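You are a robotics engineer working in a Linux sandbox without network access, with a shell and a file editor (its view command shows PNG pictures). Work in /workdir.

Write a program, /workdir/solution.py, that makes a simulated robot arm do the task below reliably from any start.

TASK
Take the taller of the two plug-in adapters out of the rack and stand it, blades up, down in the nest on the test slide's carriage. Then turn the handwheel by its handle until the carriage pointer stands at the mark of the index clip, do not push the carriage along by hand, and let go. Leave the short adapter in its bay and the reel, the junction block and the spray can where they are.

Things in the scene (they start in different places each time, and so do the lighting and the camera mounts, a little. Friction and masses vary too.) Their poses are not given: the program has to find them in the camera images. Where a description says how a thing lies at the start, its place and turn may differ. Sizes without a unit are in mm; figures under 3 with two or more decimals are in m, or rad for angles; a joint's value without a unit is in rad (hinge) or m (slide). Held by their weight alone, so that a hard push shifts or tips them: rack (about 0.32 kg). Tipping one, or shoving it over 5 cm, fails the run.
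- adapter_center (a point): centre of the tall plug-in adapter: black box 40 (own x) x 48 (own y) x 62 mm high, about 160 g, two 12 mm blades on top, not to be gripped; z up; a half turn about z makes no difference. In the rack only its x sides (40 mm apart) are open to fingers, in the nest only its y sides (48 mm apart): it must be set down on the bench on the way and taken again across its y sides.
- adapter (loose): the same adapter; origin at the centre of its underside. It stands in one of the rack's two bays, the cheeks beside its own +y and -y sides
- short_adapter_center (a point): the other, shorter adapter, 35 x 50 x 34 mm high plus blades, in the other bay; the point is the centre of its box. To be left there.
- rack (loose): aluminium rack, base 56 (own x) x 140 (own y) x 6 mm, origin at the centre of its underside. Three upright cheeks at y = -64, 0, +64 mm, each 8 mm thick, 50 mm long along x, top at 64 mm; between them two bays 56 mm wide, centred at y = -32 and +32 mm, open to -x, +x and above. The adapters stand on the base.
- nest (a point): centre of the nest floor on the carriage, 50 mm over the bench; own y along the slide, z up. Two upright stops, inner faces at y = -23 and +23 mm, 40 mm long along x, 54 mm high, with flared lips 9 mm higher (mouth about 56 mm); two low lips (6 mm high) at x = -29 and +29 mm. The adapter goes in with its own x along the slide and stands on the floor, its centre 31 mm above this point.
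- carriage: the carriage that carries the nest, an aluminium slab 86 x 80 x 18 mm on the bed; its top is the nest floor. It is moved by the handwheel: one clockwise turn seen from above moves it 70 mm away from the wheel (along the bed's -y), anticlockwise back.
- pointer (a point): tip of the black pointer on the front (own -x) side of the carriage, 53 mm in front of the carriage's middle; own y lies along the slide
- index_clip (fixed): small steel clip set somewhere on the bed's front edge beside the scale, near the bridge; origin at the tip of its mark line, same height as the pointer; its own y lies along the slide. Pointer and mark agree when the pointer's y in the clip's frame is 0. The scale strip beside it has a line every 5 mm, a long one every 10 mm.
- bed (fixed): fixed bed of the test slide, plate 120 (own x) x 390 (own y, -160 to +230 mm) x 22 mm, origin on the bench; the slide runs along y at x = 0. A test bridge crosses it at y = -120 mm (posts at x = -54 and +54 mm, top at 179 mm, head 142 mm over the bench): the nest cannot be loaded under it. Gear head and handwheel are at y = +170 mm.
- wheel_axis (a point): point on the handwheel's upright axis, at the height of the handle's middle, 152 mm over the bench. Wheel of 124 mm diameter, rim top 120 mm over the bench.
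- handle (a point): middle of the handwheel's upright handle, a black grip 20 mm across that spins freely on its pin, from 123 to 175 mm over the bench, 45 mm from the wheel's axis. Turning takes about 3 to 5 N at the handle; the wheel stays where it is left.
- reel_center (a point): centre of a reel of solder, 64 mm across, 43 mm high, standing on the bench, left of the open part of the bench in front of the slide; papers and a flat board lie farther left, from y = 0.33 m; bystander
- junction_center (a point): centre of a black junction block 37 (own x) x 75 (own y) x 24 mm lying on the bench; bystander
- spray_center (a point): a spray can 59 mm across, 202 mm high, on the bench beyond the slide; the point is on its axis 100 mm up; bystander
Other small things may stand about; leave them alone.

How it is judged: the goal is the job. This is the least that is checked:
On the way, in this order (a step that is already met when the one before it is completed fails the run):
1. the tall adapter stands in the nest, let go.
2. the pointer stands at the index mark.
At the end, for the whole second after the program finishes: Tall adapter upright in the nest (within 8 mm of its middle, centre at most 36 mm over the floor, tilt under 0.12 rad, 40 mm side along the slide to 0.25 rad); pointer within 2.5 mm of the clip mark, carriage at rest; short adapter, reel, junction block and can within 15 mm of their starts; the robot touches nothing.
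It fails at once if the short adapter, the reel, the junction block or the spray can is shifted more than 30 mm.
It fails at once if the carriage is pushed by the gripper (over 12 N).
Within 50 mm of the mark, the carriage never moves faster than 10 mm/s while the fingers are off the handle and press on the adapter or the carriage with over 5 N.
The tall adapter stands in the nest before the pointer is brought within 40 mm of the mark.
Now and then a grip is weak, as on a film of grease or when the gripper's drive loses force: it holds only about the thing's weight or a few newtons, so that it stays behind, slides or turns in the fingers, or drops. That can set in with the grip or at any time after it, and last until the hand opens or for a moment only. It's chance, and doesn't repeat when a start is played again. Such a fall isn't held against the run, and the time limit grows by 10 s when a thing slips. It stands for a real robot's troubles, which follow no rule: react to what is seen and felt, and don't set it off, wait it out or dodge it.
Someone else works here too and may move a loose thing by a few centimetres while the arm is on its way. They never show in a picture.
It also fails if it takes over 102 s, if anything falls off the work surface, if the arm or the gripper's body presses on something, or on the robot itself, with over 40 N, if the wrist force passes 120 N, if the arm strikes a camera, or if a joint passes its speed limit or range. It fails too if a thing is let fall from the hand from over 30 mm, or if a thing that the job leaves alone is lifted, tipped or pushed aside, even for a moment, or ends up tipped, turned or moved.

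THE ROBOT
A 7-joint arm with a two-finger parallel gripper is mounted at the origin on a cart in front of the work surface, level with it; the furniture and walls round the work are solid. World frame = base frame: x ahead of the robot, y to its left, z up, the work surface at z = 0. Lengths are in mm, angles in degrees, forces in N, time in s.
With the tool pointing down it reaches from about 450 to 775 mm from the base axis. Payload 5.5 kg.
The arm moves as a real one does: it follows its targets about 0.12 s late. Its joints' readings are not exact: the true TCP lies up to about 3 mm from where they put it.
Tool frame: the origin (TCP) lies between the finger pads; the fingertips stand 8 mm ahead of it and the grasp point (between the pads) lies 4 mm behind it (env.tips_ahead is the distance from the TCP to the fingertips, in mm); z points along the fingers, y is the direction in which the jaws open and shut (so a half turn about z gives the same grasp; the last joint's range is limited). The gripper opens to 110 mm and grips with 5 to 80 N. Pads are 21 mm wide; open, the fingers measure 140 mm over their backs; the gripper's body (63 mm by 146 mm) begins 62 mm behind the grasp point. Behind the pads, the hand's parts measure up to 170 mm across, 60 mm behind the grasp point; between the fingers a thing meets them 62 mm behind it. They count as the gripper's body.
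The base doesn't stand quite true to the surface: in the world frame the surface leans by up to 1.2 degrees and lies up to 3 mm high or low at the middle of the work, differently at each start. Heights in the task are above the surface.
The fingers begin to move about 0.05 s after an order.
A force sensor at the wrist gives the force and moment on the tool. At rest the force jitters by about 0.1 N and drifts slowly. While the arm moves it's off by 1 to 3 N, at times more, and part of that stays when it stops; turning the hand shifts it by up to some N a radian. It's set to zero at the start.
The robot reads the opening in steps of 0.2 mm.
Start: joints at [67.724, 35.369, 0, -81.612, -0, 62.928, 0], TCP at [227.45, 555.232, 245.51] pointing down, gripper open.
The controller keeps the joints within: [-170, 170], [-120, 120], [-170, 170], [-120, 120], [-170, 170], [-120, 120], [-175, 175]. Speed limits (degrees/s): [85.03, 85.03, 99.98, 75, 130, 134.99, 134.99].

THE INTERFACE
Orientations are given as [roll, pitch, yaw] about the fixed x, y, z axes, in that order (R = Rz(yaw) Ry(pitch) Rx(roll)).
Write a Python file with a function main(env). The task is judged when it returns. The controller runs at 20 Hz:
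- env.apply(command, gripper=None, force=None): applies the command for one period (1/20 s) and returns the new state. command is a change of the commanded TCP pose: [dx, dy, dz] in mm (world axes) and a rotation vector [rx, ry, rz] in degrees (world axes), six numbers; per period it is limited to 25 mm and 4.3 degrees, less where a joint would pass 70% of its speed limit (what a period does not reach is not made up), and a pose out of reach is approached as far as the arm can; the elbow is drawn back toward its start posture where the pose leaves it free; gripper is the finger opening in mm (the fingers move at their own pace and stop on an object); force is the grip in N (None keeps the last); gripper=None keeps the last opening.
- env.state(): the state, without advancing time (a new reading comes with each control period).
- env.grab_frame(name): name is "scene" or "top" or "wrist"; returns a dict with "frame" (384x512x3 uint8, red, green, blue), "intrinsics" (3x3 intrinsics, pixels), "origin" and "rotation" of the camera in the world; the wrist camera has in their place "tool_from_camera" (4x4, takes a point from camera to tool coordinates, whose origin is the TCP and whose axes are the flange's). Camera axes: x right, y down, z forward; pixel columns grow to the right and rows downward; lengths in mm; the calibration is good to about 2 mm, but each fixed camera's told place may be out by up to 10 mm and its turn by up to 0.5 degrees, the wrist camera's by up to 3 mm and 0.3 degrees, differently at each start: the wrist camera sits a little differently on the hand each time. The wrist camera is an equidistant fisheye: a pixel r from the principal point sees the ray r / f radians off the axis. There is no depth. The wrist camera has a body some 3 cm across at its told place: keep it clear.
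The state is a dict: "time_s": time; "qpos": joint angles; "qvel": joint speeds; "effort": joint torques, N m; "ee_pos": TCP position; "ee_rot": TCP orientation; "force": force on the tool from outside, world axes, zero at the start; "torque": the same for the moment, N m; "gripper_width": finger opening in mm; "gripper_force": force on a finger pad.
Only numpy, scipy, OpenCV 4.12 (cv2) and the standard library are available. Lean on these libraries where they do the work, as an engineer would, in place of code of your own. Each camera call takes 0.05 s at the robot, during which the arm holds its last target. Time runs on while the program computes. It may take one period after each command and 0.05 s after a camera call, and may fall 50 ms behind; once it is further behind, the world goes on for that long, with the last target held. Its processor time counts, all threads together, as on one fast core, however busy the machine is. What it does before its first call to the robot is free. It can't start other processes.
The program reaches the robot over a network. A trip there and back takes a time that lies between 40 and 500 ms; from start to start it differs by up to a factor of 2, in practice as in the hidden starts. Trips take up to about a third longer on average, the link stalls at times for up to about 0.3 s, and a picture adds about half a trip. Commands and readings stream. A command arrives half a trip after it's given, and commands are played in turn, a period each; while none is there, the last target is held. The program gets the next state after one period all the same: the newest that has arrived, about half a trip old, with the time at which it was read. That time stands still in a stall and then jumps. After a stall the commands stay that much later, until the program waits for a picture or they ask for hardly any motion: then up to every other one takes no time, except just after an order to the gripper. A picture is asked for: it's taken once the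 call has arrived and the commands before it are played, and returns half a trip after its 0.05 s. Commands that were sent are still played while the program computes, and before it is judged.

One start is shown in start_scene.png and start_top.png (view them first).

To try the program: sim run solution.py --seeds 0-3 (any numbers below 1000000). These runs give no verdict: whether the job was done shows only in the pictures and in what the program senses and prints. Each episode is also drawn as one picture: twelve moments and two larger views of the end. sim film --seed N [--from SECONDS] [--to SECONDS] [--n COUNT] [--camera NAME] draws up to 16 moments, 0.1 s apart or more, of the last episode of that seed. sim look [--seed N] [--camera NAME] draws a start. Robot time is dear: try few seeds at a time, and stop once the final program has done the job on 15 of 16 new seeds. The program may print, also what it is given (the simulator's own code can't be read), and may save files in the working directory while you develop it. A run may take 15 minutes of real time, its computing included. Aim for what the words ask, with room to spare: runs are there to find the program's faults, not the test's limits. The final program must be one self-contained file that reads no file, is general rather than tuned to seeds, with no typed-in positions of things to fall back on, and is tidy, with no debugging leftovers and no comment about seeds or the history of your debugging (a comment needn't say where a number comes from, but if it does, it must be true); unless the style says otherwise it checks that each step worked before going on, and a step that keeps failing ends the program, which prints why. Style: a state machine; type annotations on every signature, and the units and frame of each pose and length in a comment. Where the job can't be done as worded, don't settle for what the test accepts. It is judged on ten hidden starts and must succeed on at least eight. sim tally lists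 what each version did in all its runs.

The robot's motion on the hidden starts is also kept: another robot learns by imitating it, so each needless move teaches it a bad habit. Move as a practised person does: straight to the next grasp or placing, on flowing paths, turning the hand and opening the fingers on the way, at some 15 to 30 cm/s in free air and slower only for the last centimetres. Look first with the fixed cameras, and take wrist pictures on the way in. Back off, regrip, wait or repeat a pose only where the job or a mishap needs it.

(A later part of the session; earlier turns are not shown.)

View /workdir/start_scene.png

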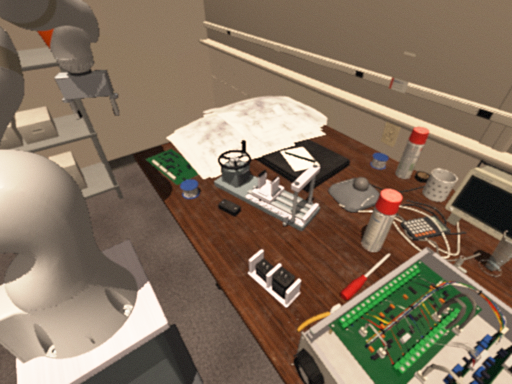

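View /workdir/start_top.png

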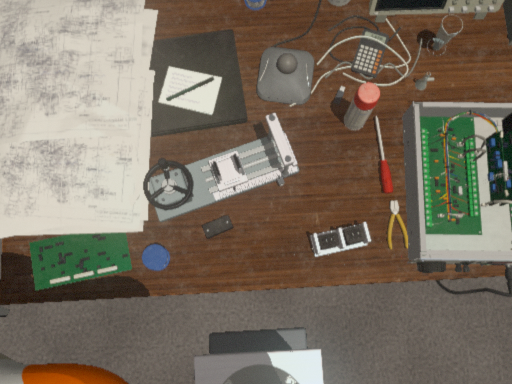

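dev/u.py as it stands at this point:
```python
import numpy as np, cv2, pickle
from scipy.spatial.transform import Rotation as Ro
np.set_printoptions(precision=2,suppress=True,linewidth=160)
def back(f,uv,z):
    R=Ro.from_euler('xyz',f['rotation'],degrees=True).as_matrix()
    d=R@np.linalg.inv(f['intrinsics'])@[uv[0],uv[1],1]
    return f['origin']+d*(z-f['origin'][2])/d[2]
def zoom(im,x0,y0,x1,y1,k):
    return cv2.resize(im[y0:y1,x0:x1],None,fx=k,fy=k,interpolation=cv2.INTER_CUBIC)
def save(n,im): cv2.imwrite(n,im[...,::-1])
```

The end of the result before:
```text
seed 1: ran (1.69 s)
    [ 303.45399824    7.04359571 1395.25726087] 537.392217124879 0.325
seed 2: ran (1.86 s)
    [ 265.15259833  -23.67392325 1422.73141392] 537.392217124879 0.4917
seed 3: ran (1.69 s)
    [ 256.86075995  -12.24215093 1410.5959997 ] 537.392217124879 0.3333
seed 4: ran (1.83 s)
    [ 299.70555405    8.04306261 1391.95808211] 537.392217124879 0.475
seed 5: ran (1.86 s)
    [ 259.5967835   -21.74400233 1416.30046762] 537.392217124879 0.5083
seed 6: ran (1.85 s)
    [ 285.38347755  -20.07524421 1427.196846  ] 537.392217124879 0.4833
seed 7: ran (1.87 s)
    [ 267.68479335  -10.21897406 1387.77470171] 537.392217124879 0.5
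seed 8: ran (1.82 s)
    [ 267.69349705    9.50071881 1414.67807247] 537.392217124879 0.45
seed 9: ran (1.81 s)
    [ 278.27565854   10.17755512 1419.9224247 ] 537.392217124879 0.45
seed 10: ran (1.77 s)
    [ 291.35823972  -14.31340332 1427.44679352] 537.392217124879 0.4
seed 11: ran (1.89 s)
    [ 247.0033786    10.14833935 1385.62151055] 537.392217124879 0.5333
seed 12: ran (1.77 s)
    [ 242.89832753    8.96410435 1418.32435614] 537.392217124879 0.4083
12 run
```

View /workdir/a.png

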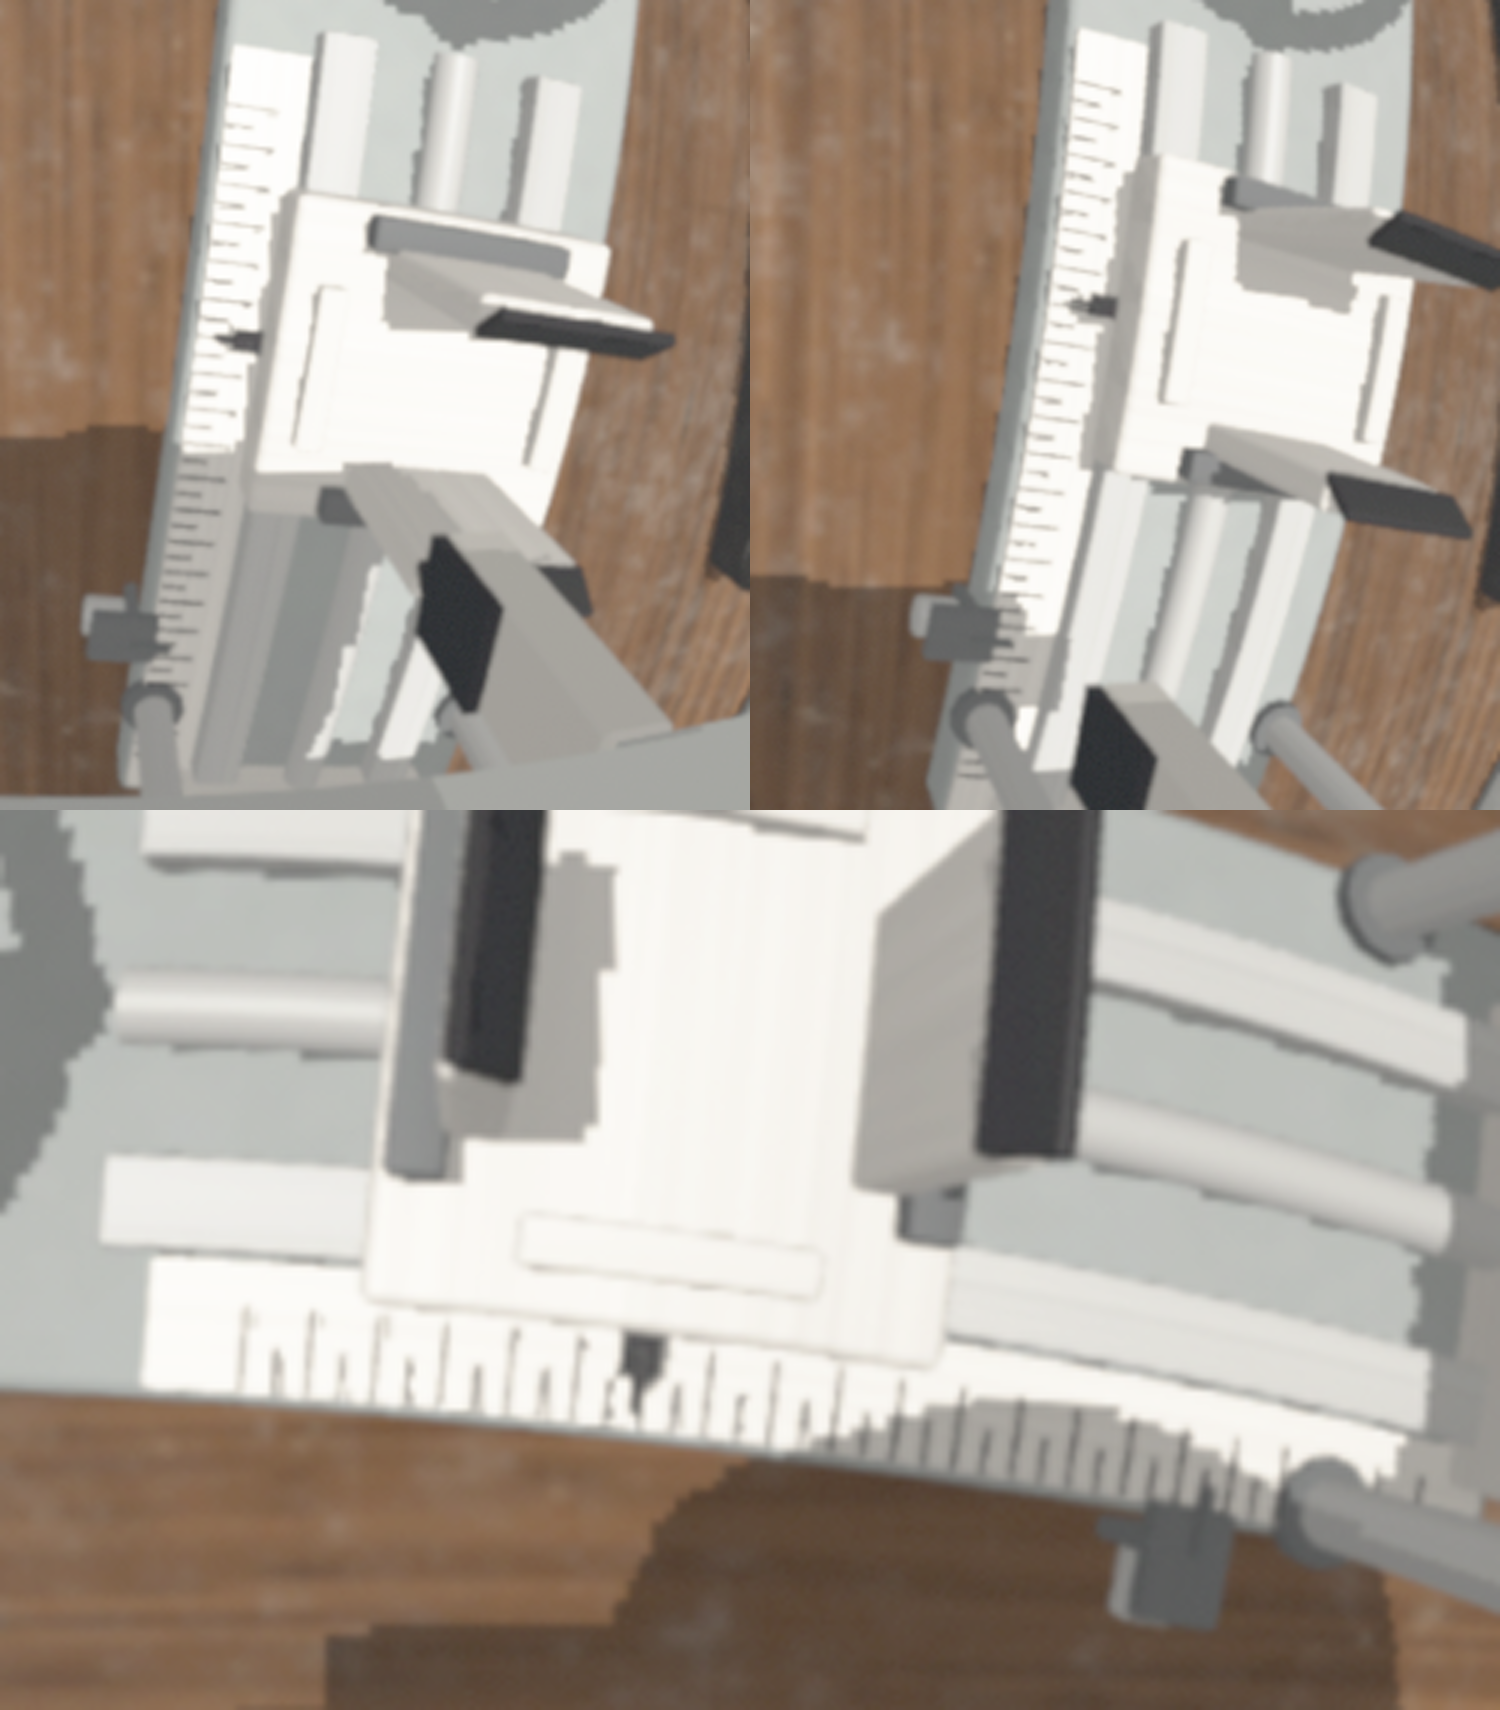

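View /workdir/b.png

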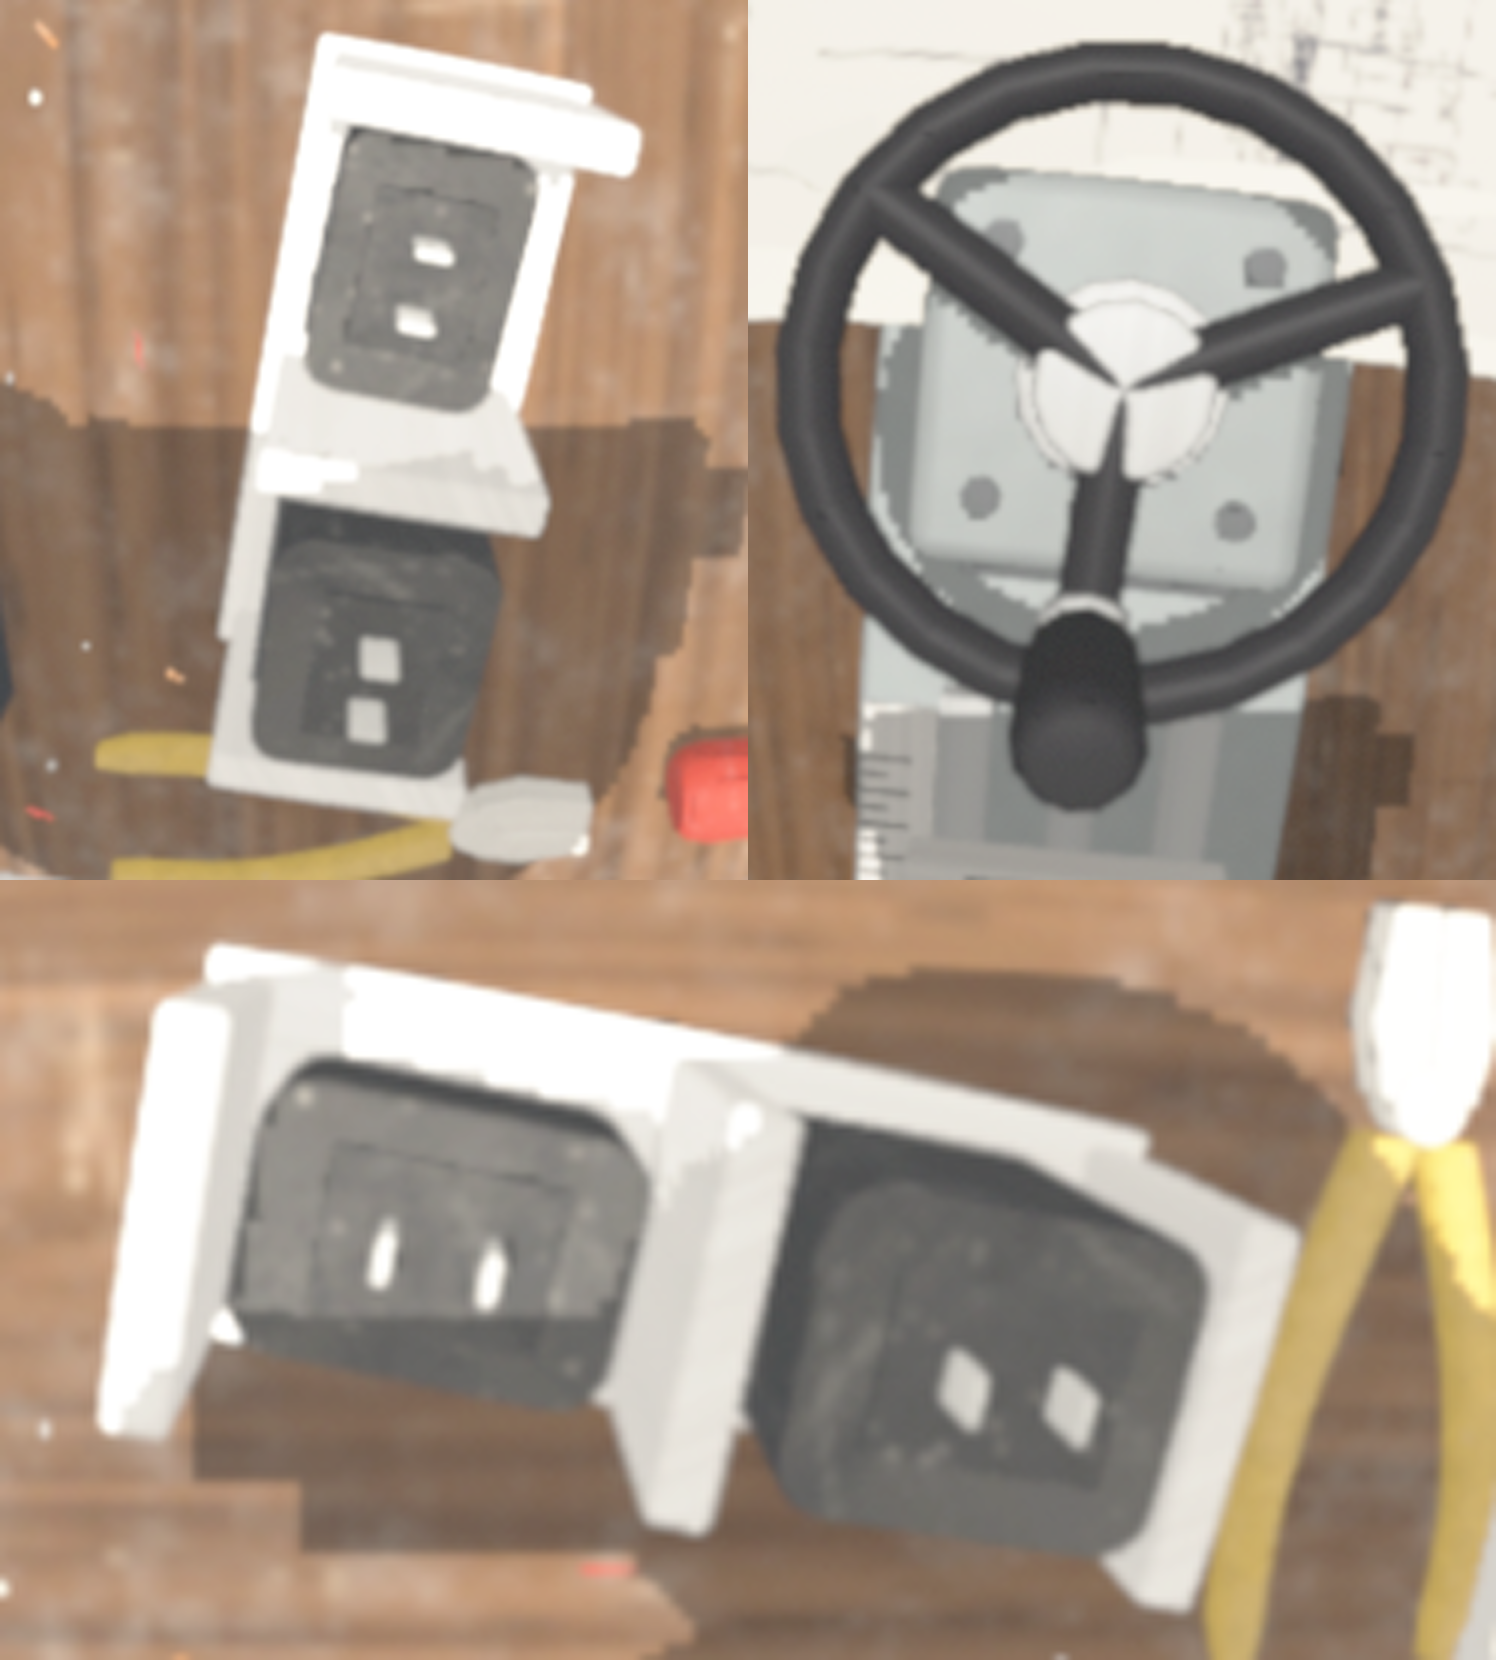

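```bash
cd /workdir; cat > dev/vis.py <<'E'
from __future__ import annotations

from dataclasses import dataclass
from enum import Enum, IntEnum, auto
from typing import Any, Callable, Iterable, Optional, Sequence

import cv2
import numpy as np
from scipy.optimize import least_squares
from scipy.spatial import ConvexHull
from scipy.spatial.transform import Rotation

Array = np.ndarray
Params = dict[str, float]  # a model's free values: lengths in mm, angles in degrees
cv2.setNumThreads(1)


# ---------------------------------------------------------------- geometry

def pose(x: float = 0, y: float = 0, z: float = 0, yaw: float = 0, pitch: float = 0, roll: float = 0) -> Array:
    """4x4 parent-from-child transform, R = Rz(yaw) Ry(pitch) Rx(roll); mm and degrees."""
    (cy, cp, cr), (sy, sp, sr) = np.cos(a := np.radians([yaw, pitch, roll])), np.sin(a)
    return np.array([[cy * cp, cy * sp * sr - sy * cr, cy * sp * cr + sy * sr, x],
                     [sy * cp, sy * sp * sr + cy * cr, sy * sp * cr - cy * sr, y],
                     [-sp, cp * sr, cp * cr, z],
                     [0, 0, 0, 1]])


def carry(transform: Array, points: Any) -> Array:
    """Points (mm) of a transform's child frame, in its parent frame."""
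    return np.asarray(points, float) @ transform[:3, :3].T + transform[:3, 3]


def nearest_turn(angle: float, target: float, period: float) -> float:
    """The angle plus whole periods that lies closest to the target; degrees."""
    return angle + period * round((target - angle) / period)


def box(x: tuple[float, float], y: tuple[float, float], z: tuple[float, float], rounding: float = 0) -> Array:
    """Vertices of a box given by its three ranges, its upright edges rounded; mm."""
    arc = np.radians([0, 45, 90] if rounding else [0])
    return np.array([[x[i] + (2 * i - 1) * rounding * (np.cos(a) - 1), y[j] + (2 * j - 1) * rounding * (np.sin(a) - 1), h]
                     for i in (0, 1) for j in (0, 1) for a in arc for h in z])


def post(x: float, y: float, *rings: tuple[float, float], sides: int = 12) -> Array:
    """Vertices of an upright round solid at (x, y), from (radius, height) rings; mm."""
    turns = np.linspace(0, 2 * np.pi, sides, endpoint=False)
    return np.array([[x + r * np.cos(a), y + r * np.sin(a), h] for r, h in rings for a in turns])


# ---------------------------------------------------------------- models

class Tone(IntEnum):
    """What a surface looks like. UNKNOWN surfaces hide things but give no edges."""
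    BENCH = 0
    LIGHT = 1
    BLACK = 2
    STEEL = 3
    UNKNOWN = 4


LIGHTNESS, WARMTH = 0, 1  # picture channels, see View
# (tone in front, tone behind) -> (channel that shows the edge, sign of its step going outward)
EDGE_KINDS = {(Tone.LIGHT, Tone.BENCH): (LIGHTNESS, -1), (Tone.LIGHT, Tone.BLACK): (LIGHTNESS, -1),
              (Tone.BLACK, Tone.LIGHT): (LIGHTNESS, 1), (Tone.BLACK, Tone.BENCH): (WARMTH, 1),
              (Tone.STEEL, Tone.LIGHT): (LIGHTNESS, 1), (Tone.STEEL, Tone.BENCH): (LIGHTNESS, -1)}
EDGE_TABLE = np.array([[EDGE_KINDS.get((front, back), (0, 0)) for back in Tone] for front in Tone])


class Body:
    """A rigid thing made of convex parts, each a tone and its vertices (mm, the body's own frame)."""

    def __init__(self, *parts: tuple[Tone, Array]) -> None:
        self.tones = np.array([tone for tone, _ in parts])
        self.vertices = [vertices for _, vertices in parts]
        faces = [np.unique(ConvexHull(vertices).equations.round(4), axis=0) for vertices in self.vertices]
        self.faces = np.vstack(faces).astype(np.float32)
        self.first_face = np.cumsum([0] + [len(f) for f in faces[:-1]])

    def ranges(self, eye: Array, rays: Array) -> Array:
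        """Distance (mm) from the eye along each unit ray to each part, inf for a miss; own frame."""
        height = (self.faces[:, :3] @ eye + self.faces[:, 3]).astype(np.float32)[:, None]
        slope = self.faces[:, :3] @ rays.T.astype(np.float32) + np.float32(1e-9)
        crossing = -height / slope
        enter = np.maximum.reduceat(np.where(slope < 0, crossing, 0), self.first_face)
        leave = np.minimum.reduceat(np.where(slope < 0, np.inf, crossing), self.first_face)
        return np.where(enter < leave, enter, np.inf)


Scene = list[tuple[Body, Array]]  # bodies with their world poses
Model = Callable[[Params], Scene]

#MODELS

# ---------------------------------------------------------------- vision

class View:
    """One picture with its camera, and the parts of the hand that are in it."""

    def __init__(self, shot: dict[str, Any], tool: Optional[Array] = None, opening: float = 0) -> None:
        """A wrist picture comes with the TCP's world pose and the finger opening (mm)."""
        self.fisheye = tool is not None
        if self.fisheye:
            self.camera = tool @ shot["tool_from_camera"]  # world from camera
            self.hand = [(PALM, tool), (FINGER, tool @ pose(y=opening / 2)), (FINGER, tool @ pose(y=-opening / 2, yaw=180))]
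        else:
            self.camera = pose(*shot["origin"], *shot["rotation"][::-1])
            self.hand = []
        self.eye = self.camera[:3, 3]
        self.focal, self.centre = shot["intrinsics"][0, 0], shot["intrinsics"][:2, 2]
        self.frame = shot["frame"]
        colours = self.frame[::4, ::4].reshape(-1, 3).astype(np.float32)
        greys = colours[(colours.min(1) > 0.72 * colours.max(1)) & (colours.max(1) < 245) & (colours.min(1) > 70)]
        red, blue = self.frame[..., 0].astype(np.float32), self.frame[..., 2].astype(np.float32)
        blue = np.minimum(blue * np.median(greys[:, 0] / greys[:, 2]), 255)
        tint = np.maximum(red - blue, 0)
        # Lightness is high on metal only; warmth is high on metal and wood, and low on black.
        self.channels = np.stack([np.maximum(blue - 0.5 * tint, 0), red + 2 * tint])

    def project(self, points: Array) -> Array:
        """Pixels of world points (mm)."""
        local = (points - self.eye) @ self.camera[:3, :3]
        if not self.fisheye:
            return self.centre + self.focal * local[..., :2] / local[..., 2:]
        off_axis = np.hypot(local[..., :1], local[..., 1:2]) + 1e-9
        return self.centre + self.focal * local[..., :2] * np.arctan2(off_axis, local[..., 2:]) / off_axis

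    def rays(self, pixels: Array) -> Array:
        """Unit world directions of pixels."""
        flat = (pixels - self.centre) / self.focal
        radius = np.linalg.norm(flat, axis=-1, keepdims=True) + 1e-9
        angle = radius if self.fisheye else np.arctan(radius)
        return np.concatenate([flat * np.sin(angle) / radius, np.cos(angle)], -1) @ self.camera[:3, :3].T

    def on_plane(self, pixels: Array, height: float) -> Array:
        """World points (mm) at which pixels see the level plane z = height."""
        rays = self.rays(pixels)
        return self.eye + rays * (height - self.eye[2]) / rays[..., 2:]

    def sample(self, channel: Array, pixels: Array) -> Array:
        """Values at pixels (n, m, 2), each of the n rows from its own channel."""
        _, rows, columns = self.channels.shape
        where = np.clip(pixels, 0, [columns - 1, rows - 1]).astype(np.float32)
        where[..., 1] += (channel * rows)[:, None]
        return cv2.remap(self.channels.reshape(-1, columns), where, None, cv2.INTER_LINEAR)


def contrast(inner: Array, outer: Array) -> Array:
    """Size of a step relative to the brightness round it, so that shadows hardly matter."""
    return (outer - inner) / (outer + inner + 25)


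class Outline:
    """The points of a scene's visible silhouette edges, as one view would show them."""

    def __init__(self, view: View, scene: Scene, spacing: float = 3) -> None:
        """Spacing is in pixels."""
        self.view = view
        rows = []
        for index, (body, placed) in enumerate(scene):
            in_camera = np.linalg.inv(view.camera) @ placed
            for tone, vertices in zip(body.tones, body.vertices):
                seen = carry(in_camera, vertices)
                if tone == Tone.UNKNOWN or seen[:, 2].min() < 10:
                    continue
                flat = (seen[:, :2] / seen[:, 2:]).astype(np.float32)
                ring = vertices[cv2.convexHull(flat, returnPoints=False)[:, 0]]
                sides = np.roll(ring, -1, 0) - ring
                lengths = np.linalg.norm(sides, axis=1)
                ends = np.cumsum(lengths)
                step = spacing * np.linalg.norm(seen[0]) / view.focal
                along = np.arange(step / 2, ends[-1], step)
                side = np.searchsorted(ends, along)
                tangent = sides[side] / lengths[side, None]
                point = ring[side] + tangent * (along - ends[side] + lengths[side])[:, None]
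                rows.append(np.column_stack([point, tangent, np.full(len(side), index), np.full(len(side), tone)]))
        table = np.vstack(rows) if rows else np.zeros((0, 8))
        self.points, self.body, front = table[:, :3], table[:, 6].astype(int), table[:, 7].astype(int)
        world = self.world(scene)
        pixels = view.project(world)
        tangent = view.project(self.world(scene, table[:, 3:6])) - pixels
        normal = tangent[:, ::-1] * [1, -1] / (np.linalg.norm(tangent, axis=1, keepdims=True) + 1e-9)
        rays = view.rays(pixels + 1.2 * normal)
        bodies = scene + view.hand
        ranges = np.vstack([body.ranges((view.eye - at[:3, 3]) @ at[:3, :3], rays @ at[:3, :3]) for body, at in bodies])
        nearest = ranges.min(0)
        behind = np.where(np.isfinite(nearest), np.concatenate([body.tones for body, _ in bodies])[ranges.argmin(0)], Tone.BENCH)
        channel, sign = EDGE_TABLE[front, behind].T
        distance = np.linalg.norm(world - view.eye, axis=1)
        in_frame = np.all((pixels > 3) & (pixels < np.array(view.frame.shape[1::-1]) - 4), axis=1)
        keep = (sign != 0) & in_frame & (nearest > distance * (1 - 3 / view.focal))
        self.points, self.body, self.normal = self.points[keep], self.body[keep], normal[keep]
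        self.channel, self.sign = channel[keep], sign[keep, None]

    def world(self, scene: Scene, nudge: Any = 0) -> Array:
        """The points in the world (mm) when the bodies lie as in this scene."""
        poses = np.array([placed for _, placed in scene])[self.body]
        return np.einsum("nij,nj->ni", poses[:, :3, :3], self.points + nudge) + poses[:, :3, 3]

    def pixels(self, scene: Scene) -> Array:
        """The points in the picture when the bodies lie as in this scene."""
        return self.view.project(self.world(scene))

    def match(self, scene: Scene, reach: float) -> tuple[Array, Array]:
        """The best picture edge within reach (pixels) across each point: its pixel and its contrast."""
        offsets = np.arange(-reach - 2, reach + 2.1, 0.5)
        pixels = self.pixels(scene)
        profile = self.view.sample(self.channel, pixels[:, None] + offsets[:, None] * self.normal[:, None])
        strength = self.sign * contrast(profile[:, :-6], profile[:, 6:])[:, 1:-1]
        best = (strength * (1 - 0.4 * (offsets[4:-4] / reach) ** 2)).argmax(1)
        window = best[:, None] + np.arange(8)
        slope = np.maximum(np.take_along_axis(self.sign * np.diff(profile), window, 1), 0) ** 2 + 1e-6
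        shift = (slope * (offsets[window] + 0.25)).sum(1) / slope.sum(1)
        return pixels + shift[:, None] * self.normal, strength[np.arange(len(best)), best]


@dataclass
class Fit:
    """A model fitted to a picture."""
    params: Params
    body: Array  # for each outline point, the index of its body
    found: Array  # for each outline point, whether the picture has an edge there

    def support(self, *bodies: int) -> float:
        """Share of the outline (of the given bodies, or of all) that the picture confirms."""
        found = self.found[np.isin(self.body, bodies)] if bodies else self.found
        return float(found.sum() / (len(found) + 1))


def scan(view: View, model: Model, guess: Params, grid: dict[str, Array], body: Optional[int] = None) -> Params:
    """Try every combination of offsets in the grid and return the values whose outline fits best."""
    outline = Outline(view, model(guess), spacing=4)
    use = np.flatnonzero((outline.body == body) | (body is None))
    use = use[::len(use) // 120 + 1]
    if not len(use):
        return guess
    pixels = outline.pixels(model(guess))
    rates = np.stack([outline.pixels(model({**guess, k: guess[k] + 1})) - pixels for k in grid], 1)[use]
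    offsets = np.stack(np.meshgrid(*grid.values()), -1).reshape(-1, len(grid))
    moved = (pixels[use, None] + offsets @ rates).astype(np.float32)
    across = (outline.normal[use, None] * (3 if view.fisheye else 1.5)).astype(np.float32)
    inner, outer = (view.sample(outline.channel[use], moved + side * across) for side in (-1, 1))
    score = np.clip(outline.sign[use] * contrast(inner, outer), -0.2, 0.5).sum(0)
    return {**guess, **{k: guess[k] + offset for k, offset in zip(grid, offsets[score.argmax()])}}


def refine(view: View, model: Model, guess: Params, spread: Params, reaches: Sequence[float] = (5, 3, 2)) -> Fit:
    """Pull the outline onto the picture's edges. Spread names the free values and how well they are known."""
    names, sigma = list(spread), np.array(list(spread.values()))
    prior = np.array([guess[name] for name in names])
    values, params = prior, guess
    for reach in reaches:
        outline = Outline(view, model(params))
        if len(outline.body) < 10:
            return Fit(params, outline.body, np.zeros(len(outline.body), bool))
        edges, strength = outline.match(model(params), reach)
        weight = np.clip((strength - 0.1) / 0.25, 0, 1)

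        def misses(trial: Params) -> Array:
            return ((outline.pixels(model(trial)) - edges) * outline.normal).sum(1)

        miss = misses(params)
        rates = np.column_stack([misses({**params, k: params[k] + 0.1}) - miss for k in names]) / 0.1
        matrix = np.vstack([rates * weight[:, None], np.diag(1 / sigma)])
        start = np.concatenate([miss * weight, (values - prior) / sigma])
        change = least_squares(lambda d: start + matrix @ d, np.zeros(len(names)), lambda d: matrix.copy(),
                               loss="cauchy", f_scale=reach / 4, max_nfev=12).x
        values = values + change
        params = {**guess, **dict(zip(names, values))}
    return Fit(params, outline.body, (np.abs(miss + rates @ change) < 1) & (strength > 0.15))
E
cat > dev/models.py <<'E'
# The hand, in the tool frame (mm); a finger is given with its pad at y = 0.
PALM = Body((Tone.UNKNOWN, box((-32, 32), (-90, 90), (-120, -77))))
FINGER = Body((Tone.UNKNOWN, box((-14, 14), (-2, 18), (-80, 11))))


def adapter_body(half_x: float, half_y: float, height: float) -> Body:
    """A plug-in adapter; mm, origin at the centre of its underside."""
    sides = (-half_x, half_x), (-half_y, half_y)
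    shell = np.vstack([box(*sides, (1, height - 2), 6), box(*(np.array(sides) - [-2, 2]), (0, height), 4)])
    blades = [(Tone.LIGHT, box((-3.2, 3.2), (y - 0.8, y + 0.8), (height, height + 12))) for y in (-6.35, 6.35)]
    return Body((Tone.BLACK, shell), *blades)


TALL, SHORT = adapter_body(20, 24, 62), adapter_body(17.5, 25, 34)
# mm, origin at the centre of the rack's underside
RACK = Body((Tone.LIGHT, box((-28, 28), (-70, 70), (0, 6))),
            *[(Tone.LIGHT, box((-25, 25), (y - 4, y + 4), (6, 64))) for y in (-64, 0, 64)])
# mm, the bed's frame: plate, gear head, bridge beam, test head, posts
BED = Body((Tone.LIGHT, box((-60, 60), (-160, 230), (0, 22))),
           (Tone.LIGHT, box((-38, 38), (132, 208), (22, 92))),
           (Tone.LIGHT, box((-66, 66), (-133, -107), (165, 179))),
           (Tone.UNKNOWN, box((-20, 20), (-135, -105), (142, 165))),
           *[(Tone.UNKNOWN, post(x, -120, (8, 22), (8, 165), sides=6)) for x in (-54, 54)])
# mm, origin on the bench below the nest's middle: slab, stops, their flared lips, pointer
CARRIAGE = Body((Tone.LIGHT, box((-43, 43), (-40, 40), (32, 50))),
                *[(Tone.LIGHT, box((-20, 20), (y - 3, y + 3), (50, 104))) for y in (-26, 26)],
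                *[(Tone.BLACK, carry(pose(y=side * 26.5, z=108, roll=-side * 30), box((-20, 20), (-1.5, 1.5), (-5, 5))))
                  for side in (-1, 1)],
                (Tone.BLACK, box((-49, -42), (-3, 3), (24, 30))))
# mm, origin on the bench on the slide's axis, level with the mark
CLIP = Body((Tone.STEEL, box((-74, -57), (-7, 7), (14, 27))))
# mm, origin on the bench on the wheel's axis, x toward the handle
RIM = Body(*[(Tone.BLACK, np.vstack([carry(pose(yaw=a + d) @ pose(56, 0, 114, roll=90), post(0, 0, (6, 0), sides=8))
                                     for d in (0, 22.5)])) for a in np.arange(0, 360, 22.5)])
SPOKES = Body(*[(Tone.BLACK, carry(pose(z=114, yaw=a, pitch=90), post(0, 0, (5, 16), (5, 54), sides=8))) for a in (0, 120, 240)])
HANDLE = Body((Tone.BLACK, post(45, 0, (9, 123), (10, 167), (7, 173), (2, 175))))


def placed(p: Params) -> Array:
    """World pose of a model: its place and yaw, and the bench's lean about the world's x and y."""
    return pose(p["x"], p["y"], p["z"], 0, p["lean_y"], p["lean_x"]) @ pose(yaw=p["yaw"])


def rack_model(p: Params) -> Scene:
    """The rack, the tall adapter (tall_*: its offset from the middle of the -y bay) and the short one."""
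    rack = placed(p)
    return [(RACK, rack), (TALL, rack @ pose(p["tall_x"], p["tall_y"] - 32, 6, p["tall_yaw"])),
            (SHORT, rack @ pose(p["short_x"], p["short_y"] + 32, 6))]


def slide_model(p: Params) -> Scene:
    """The slide; carriage and clip are places along the bed's y, wheel is the handle's bearing from the bed's x."""
    bed = placed(p)
    wheel = bed @ pose(y=170, yaw=p["wheel"])
    return [(BED, bed), (CARRIAGE, bed @ pose(y=p["carriage"])), (CLIP, bed @ pose(y=p["clip"])),
            (RIM, bed @ pose(y=170)), (SPOKES, wheel), (HANDLE, wheel)]
E
cat > dev/lib.py <<'E'
from u import *
import time,os
D=os.path.dirname(os.path.abspath(__file__))
exec(compile(open(D+'/vis.py').read().replace('#MODELS',open(D+'/models.py').read()).replace('from __future__ import annotations',''),'vis','exec'))
def wv(f,s): return View(f,pose(*s['ee_pos'],*s['ee_rot'][::-1]),s['gripper_width'])
def overlay(v,scene,k=4,size=None,ctr=None,g=.6):
    o=Outline(v,scene,2); px=o.pixels(scene)
    im=(255*(v.frame/255.)**g).astype(np.uint8)
    im=cv2.resize(im,None,fx=k,fy=k,interpolation=cv2.INTER_CUBIC)
    for p,c,s in zip(px,o.channel,o.sign[:,0]):
        cv2.circle(im,tuple(int(round(a)) for a in (p+.5)*k-.5),1,(255,0,0) if c else ((0,200,0) if s>0 else (0,80,255)),-1)
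    if size:
        c=(px.min(0)+px.max(0))/2 if ctr is None else v.project(np.array(ctr,float))
        x0=int(np.clip(c[0]*k-size[0]/2,0,im.shape[1]-size[0]));y0=int(np.clip(c[1]*k-size[1]/2,0,im.shape[0]-size[1]))
        im=im[y0:y0+size[1],x0:x0+size[0]]
    return im
def tile(ims,n):
    ims=list(ims)
    while len(ims)%n: ims.append(ims[0]*0)
    return np.vstack([np.hstack(ims[i:i+n]) for i in range(0,len(ims),n)])
fmt=lambda p:' '.join(f'{k}={v:.1f}' for k,v in p.items())
E
cd dev; cat > t1.py <<'E'
from lib import *
d=pickle.load(open('../data/c1.pkl','rb'));W=[wv(*a) for a in d['w']];top=View(d['top'])
g=dict(x=605,y=76,z=0,yaw=-4,lean_x=0,lean_y=0,carriage=0,clip=-88,wheel=-90)
sp=dict(x=10,y=10,z=4,yaw=5,lean_x=.7,lean_y=.7,carriage=10,clip=10,wheel=10)
g=scan(top,slide_model,g,dict(x=np.arange(-20,21,3),y=np.arange(-20,21,3),yaw=np.arange(-4,5,1)))
t=time.time();f=refine(top,slide_model,g,sp,(4,3,2,2));print(fmt(f.params),f.support(),time.time()-t)
ims=[overlay(top,slide_model(f.params),4,(750,560))]
for i,v in enumerate(W[:13]):
    g=scan(v,slide_model,f.params,dict(x=np.arange(-16,17,2),y=np.arange(-16,17,2)))
    t=time.time();r=refine(v,slide_model,g,sp,(6,4,3,2));print(i,fmt(r.params),[round(r.support(b),2) for b in range(6)],round(time.time()-t,3))
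    if i in(1,3,6,8,9): ims.append(overlay(v,slide_model(r.params),2,(750,560)))
save('../a.png',tile(ims,2))
E
OMP_NUM_THREADS=1 python3 t1.py
```

View /workdir/a.png

```text
x=605.6 y=79.7 z=2.3 yaw=-6.0 lean_x=0.6 lean_y=-0.4 carriage=1.3 clip=-94.4 wheel=-92.6 0.8475609756097561 0.034438133239746094
0 x=601.1 y=80.6 z=4.8 yaw=-5.5 lean_x=1.7 lean_y=0.2 carriage=-5.1 clip=-94.4 wheel=-93.5 [0.54, 0.78, 0.0, 0.93, 0.5, 0.85] 0.037
1 x=601.4 y=78.7 z=5.3 yaw=-5.7 lean_x=1.1 lean_y=-0.1 carriage=2.4 clip=-96.2 wheel=-92.2 [0.69, 0.9, 0.47, 0.86, 0.44, 0.97] 0.041
2 x=601.9 y=79.8 z=4.7 yaw=-5.7 lean_x=1.5 lean_y=-0.2 carriage=1.3 clip=-96.9 wheel=-93.0 [0.85, 0.5, 0.25, 0.87, 0.38, 0.93] 0.042
3 x=602.7 y=77.1 z=2.5 yaw=-5.8 lean_x=0.2 lean_y=0.3 carriage=0.8 clip=-95.3 wheel=-93.7 [0.83, 0.88, 0.61, 0.75, 0.14, 0.63] 0.041
4 x=602.4 y=77.3 z=3.2 yaw=-5.7 lean_x=0.3 lean_y=0.0 carriage=1.4 clip=-95.8 wheel=-92.6 [0.84, 0.79, 0.33, 0.8, 0.0, 0.0] 0.046
5 x=602.6 y=77.2 z=3.6 yaw=-5.8 lean_x=0.3 lean_y=0.4 carriage=1.2 clip=-95.1 wheel=-93.7 [0.98, 0.73, 0.52, 0.57, 0.0, 0.31] 0.05
6 x=603.8 y=77.0 z=3.0 yaw=-5.7 lean_x=0.5 lean_y=0.4 carriage=1.5 clip=-95.1 wheel=-92.6 [0.96, 0.88, 0.42, 0.0, 0.0, 0.0] 0.044
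7 x=598.0 y=78.9 z=3.8 yaw=-5.6 lean_x=0.7 lean_y=0.0 carriage=0.7 clip=-95.6 wheel=-93.8 [0.6, 0.73, 0.42, 0.75, 0.24, 0.44] 0.05
8 x=598.1 y=79.1 z=3.9 yaw=-5.6 lean_x=0.9 lean_y=-0.1 carriage=1.1 clip=-95.8 wheel=-93.7 [0.7, 0.86, 0.33, 0.74, 0.0, 0.36] 0.049
9 x=598.8 y=82.6 z=1.5 yaw=-5.7 lean_x=2.4 lean_y=-0.4 carriage=1.6 clip=-96.2 wheel=-93.2 [0.79, 0.94, 0.32, 0.91, 0.22, 0.76] 0.043
10 x=597.4 y=80.2 z=4.8 yaw=-5.7 lean_x=1.4 lean_y=-0.2 carriage=2.3 clip=-96.3 wheel=-94.0 [0.59, 0.93, 0.38, 0.85, 0.41, 0.93] 0.046
11 x=600.3 y=88.1 z=1.3 yaw=-5.6 lean_x=2.7 lean_y=-0.9 carriage=1.5 clip=-96.2 wheel=-92.6 [0.89, 0.93, 0.35, 0.0, 0.0, 0.0] 0.042
12 x=600.5 y=83.0 z=-1.1 yaw=-5.5 lean_x=0.8 lean_y=-0.4 carriage=6.2 clip=-88.9 wheel=-92.6 [0.84, 0.83, 0.33, 0.0, 0.0, 0.0] 0.035
```

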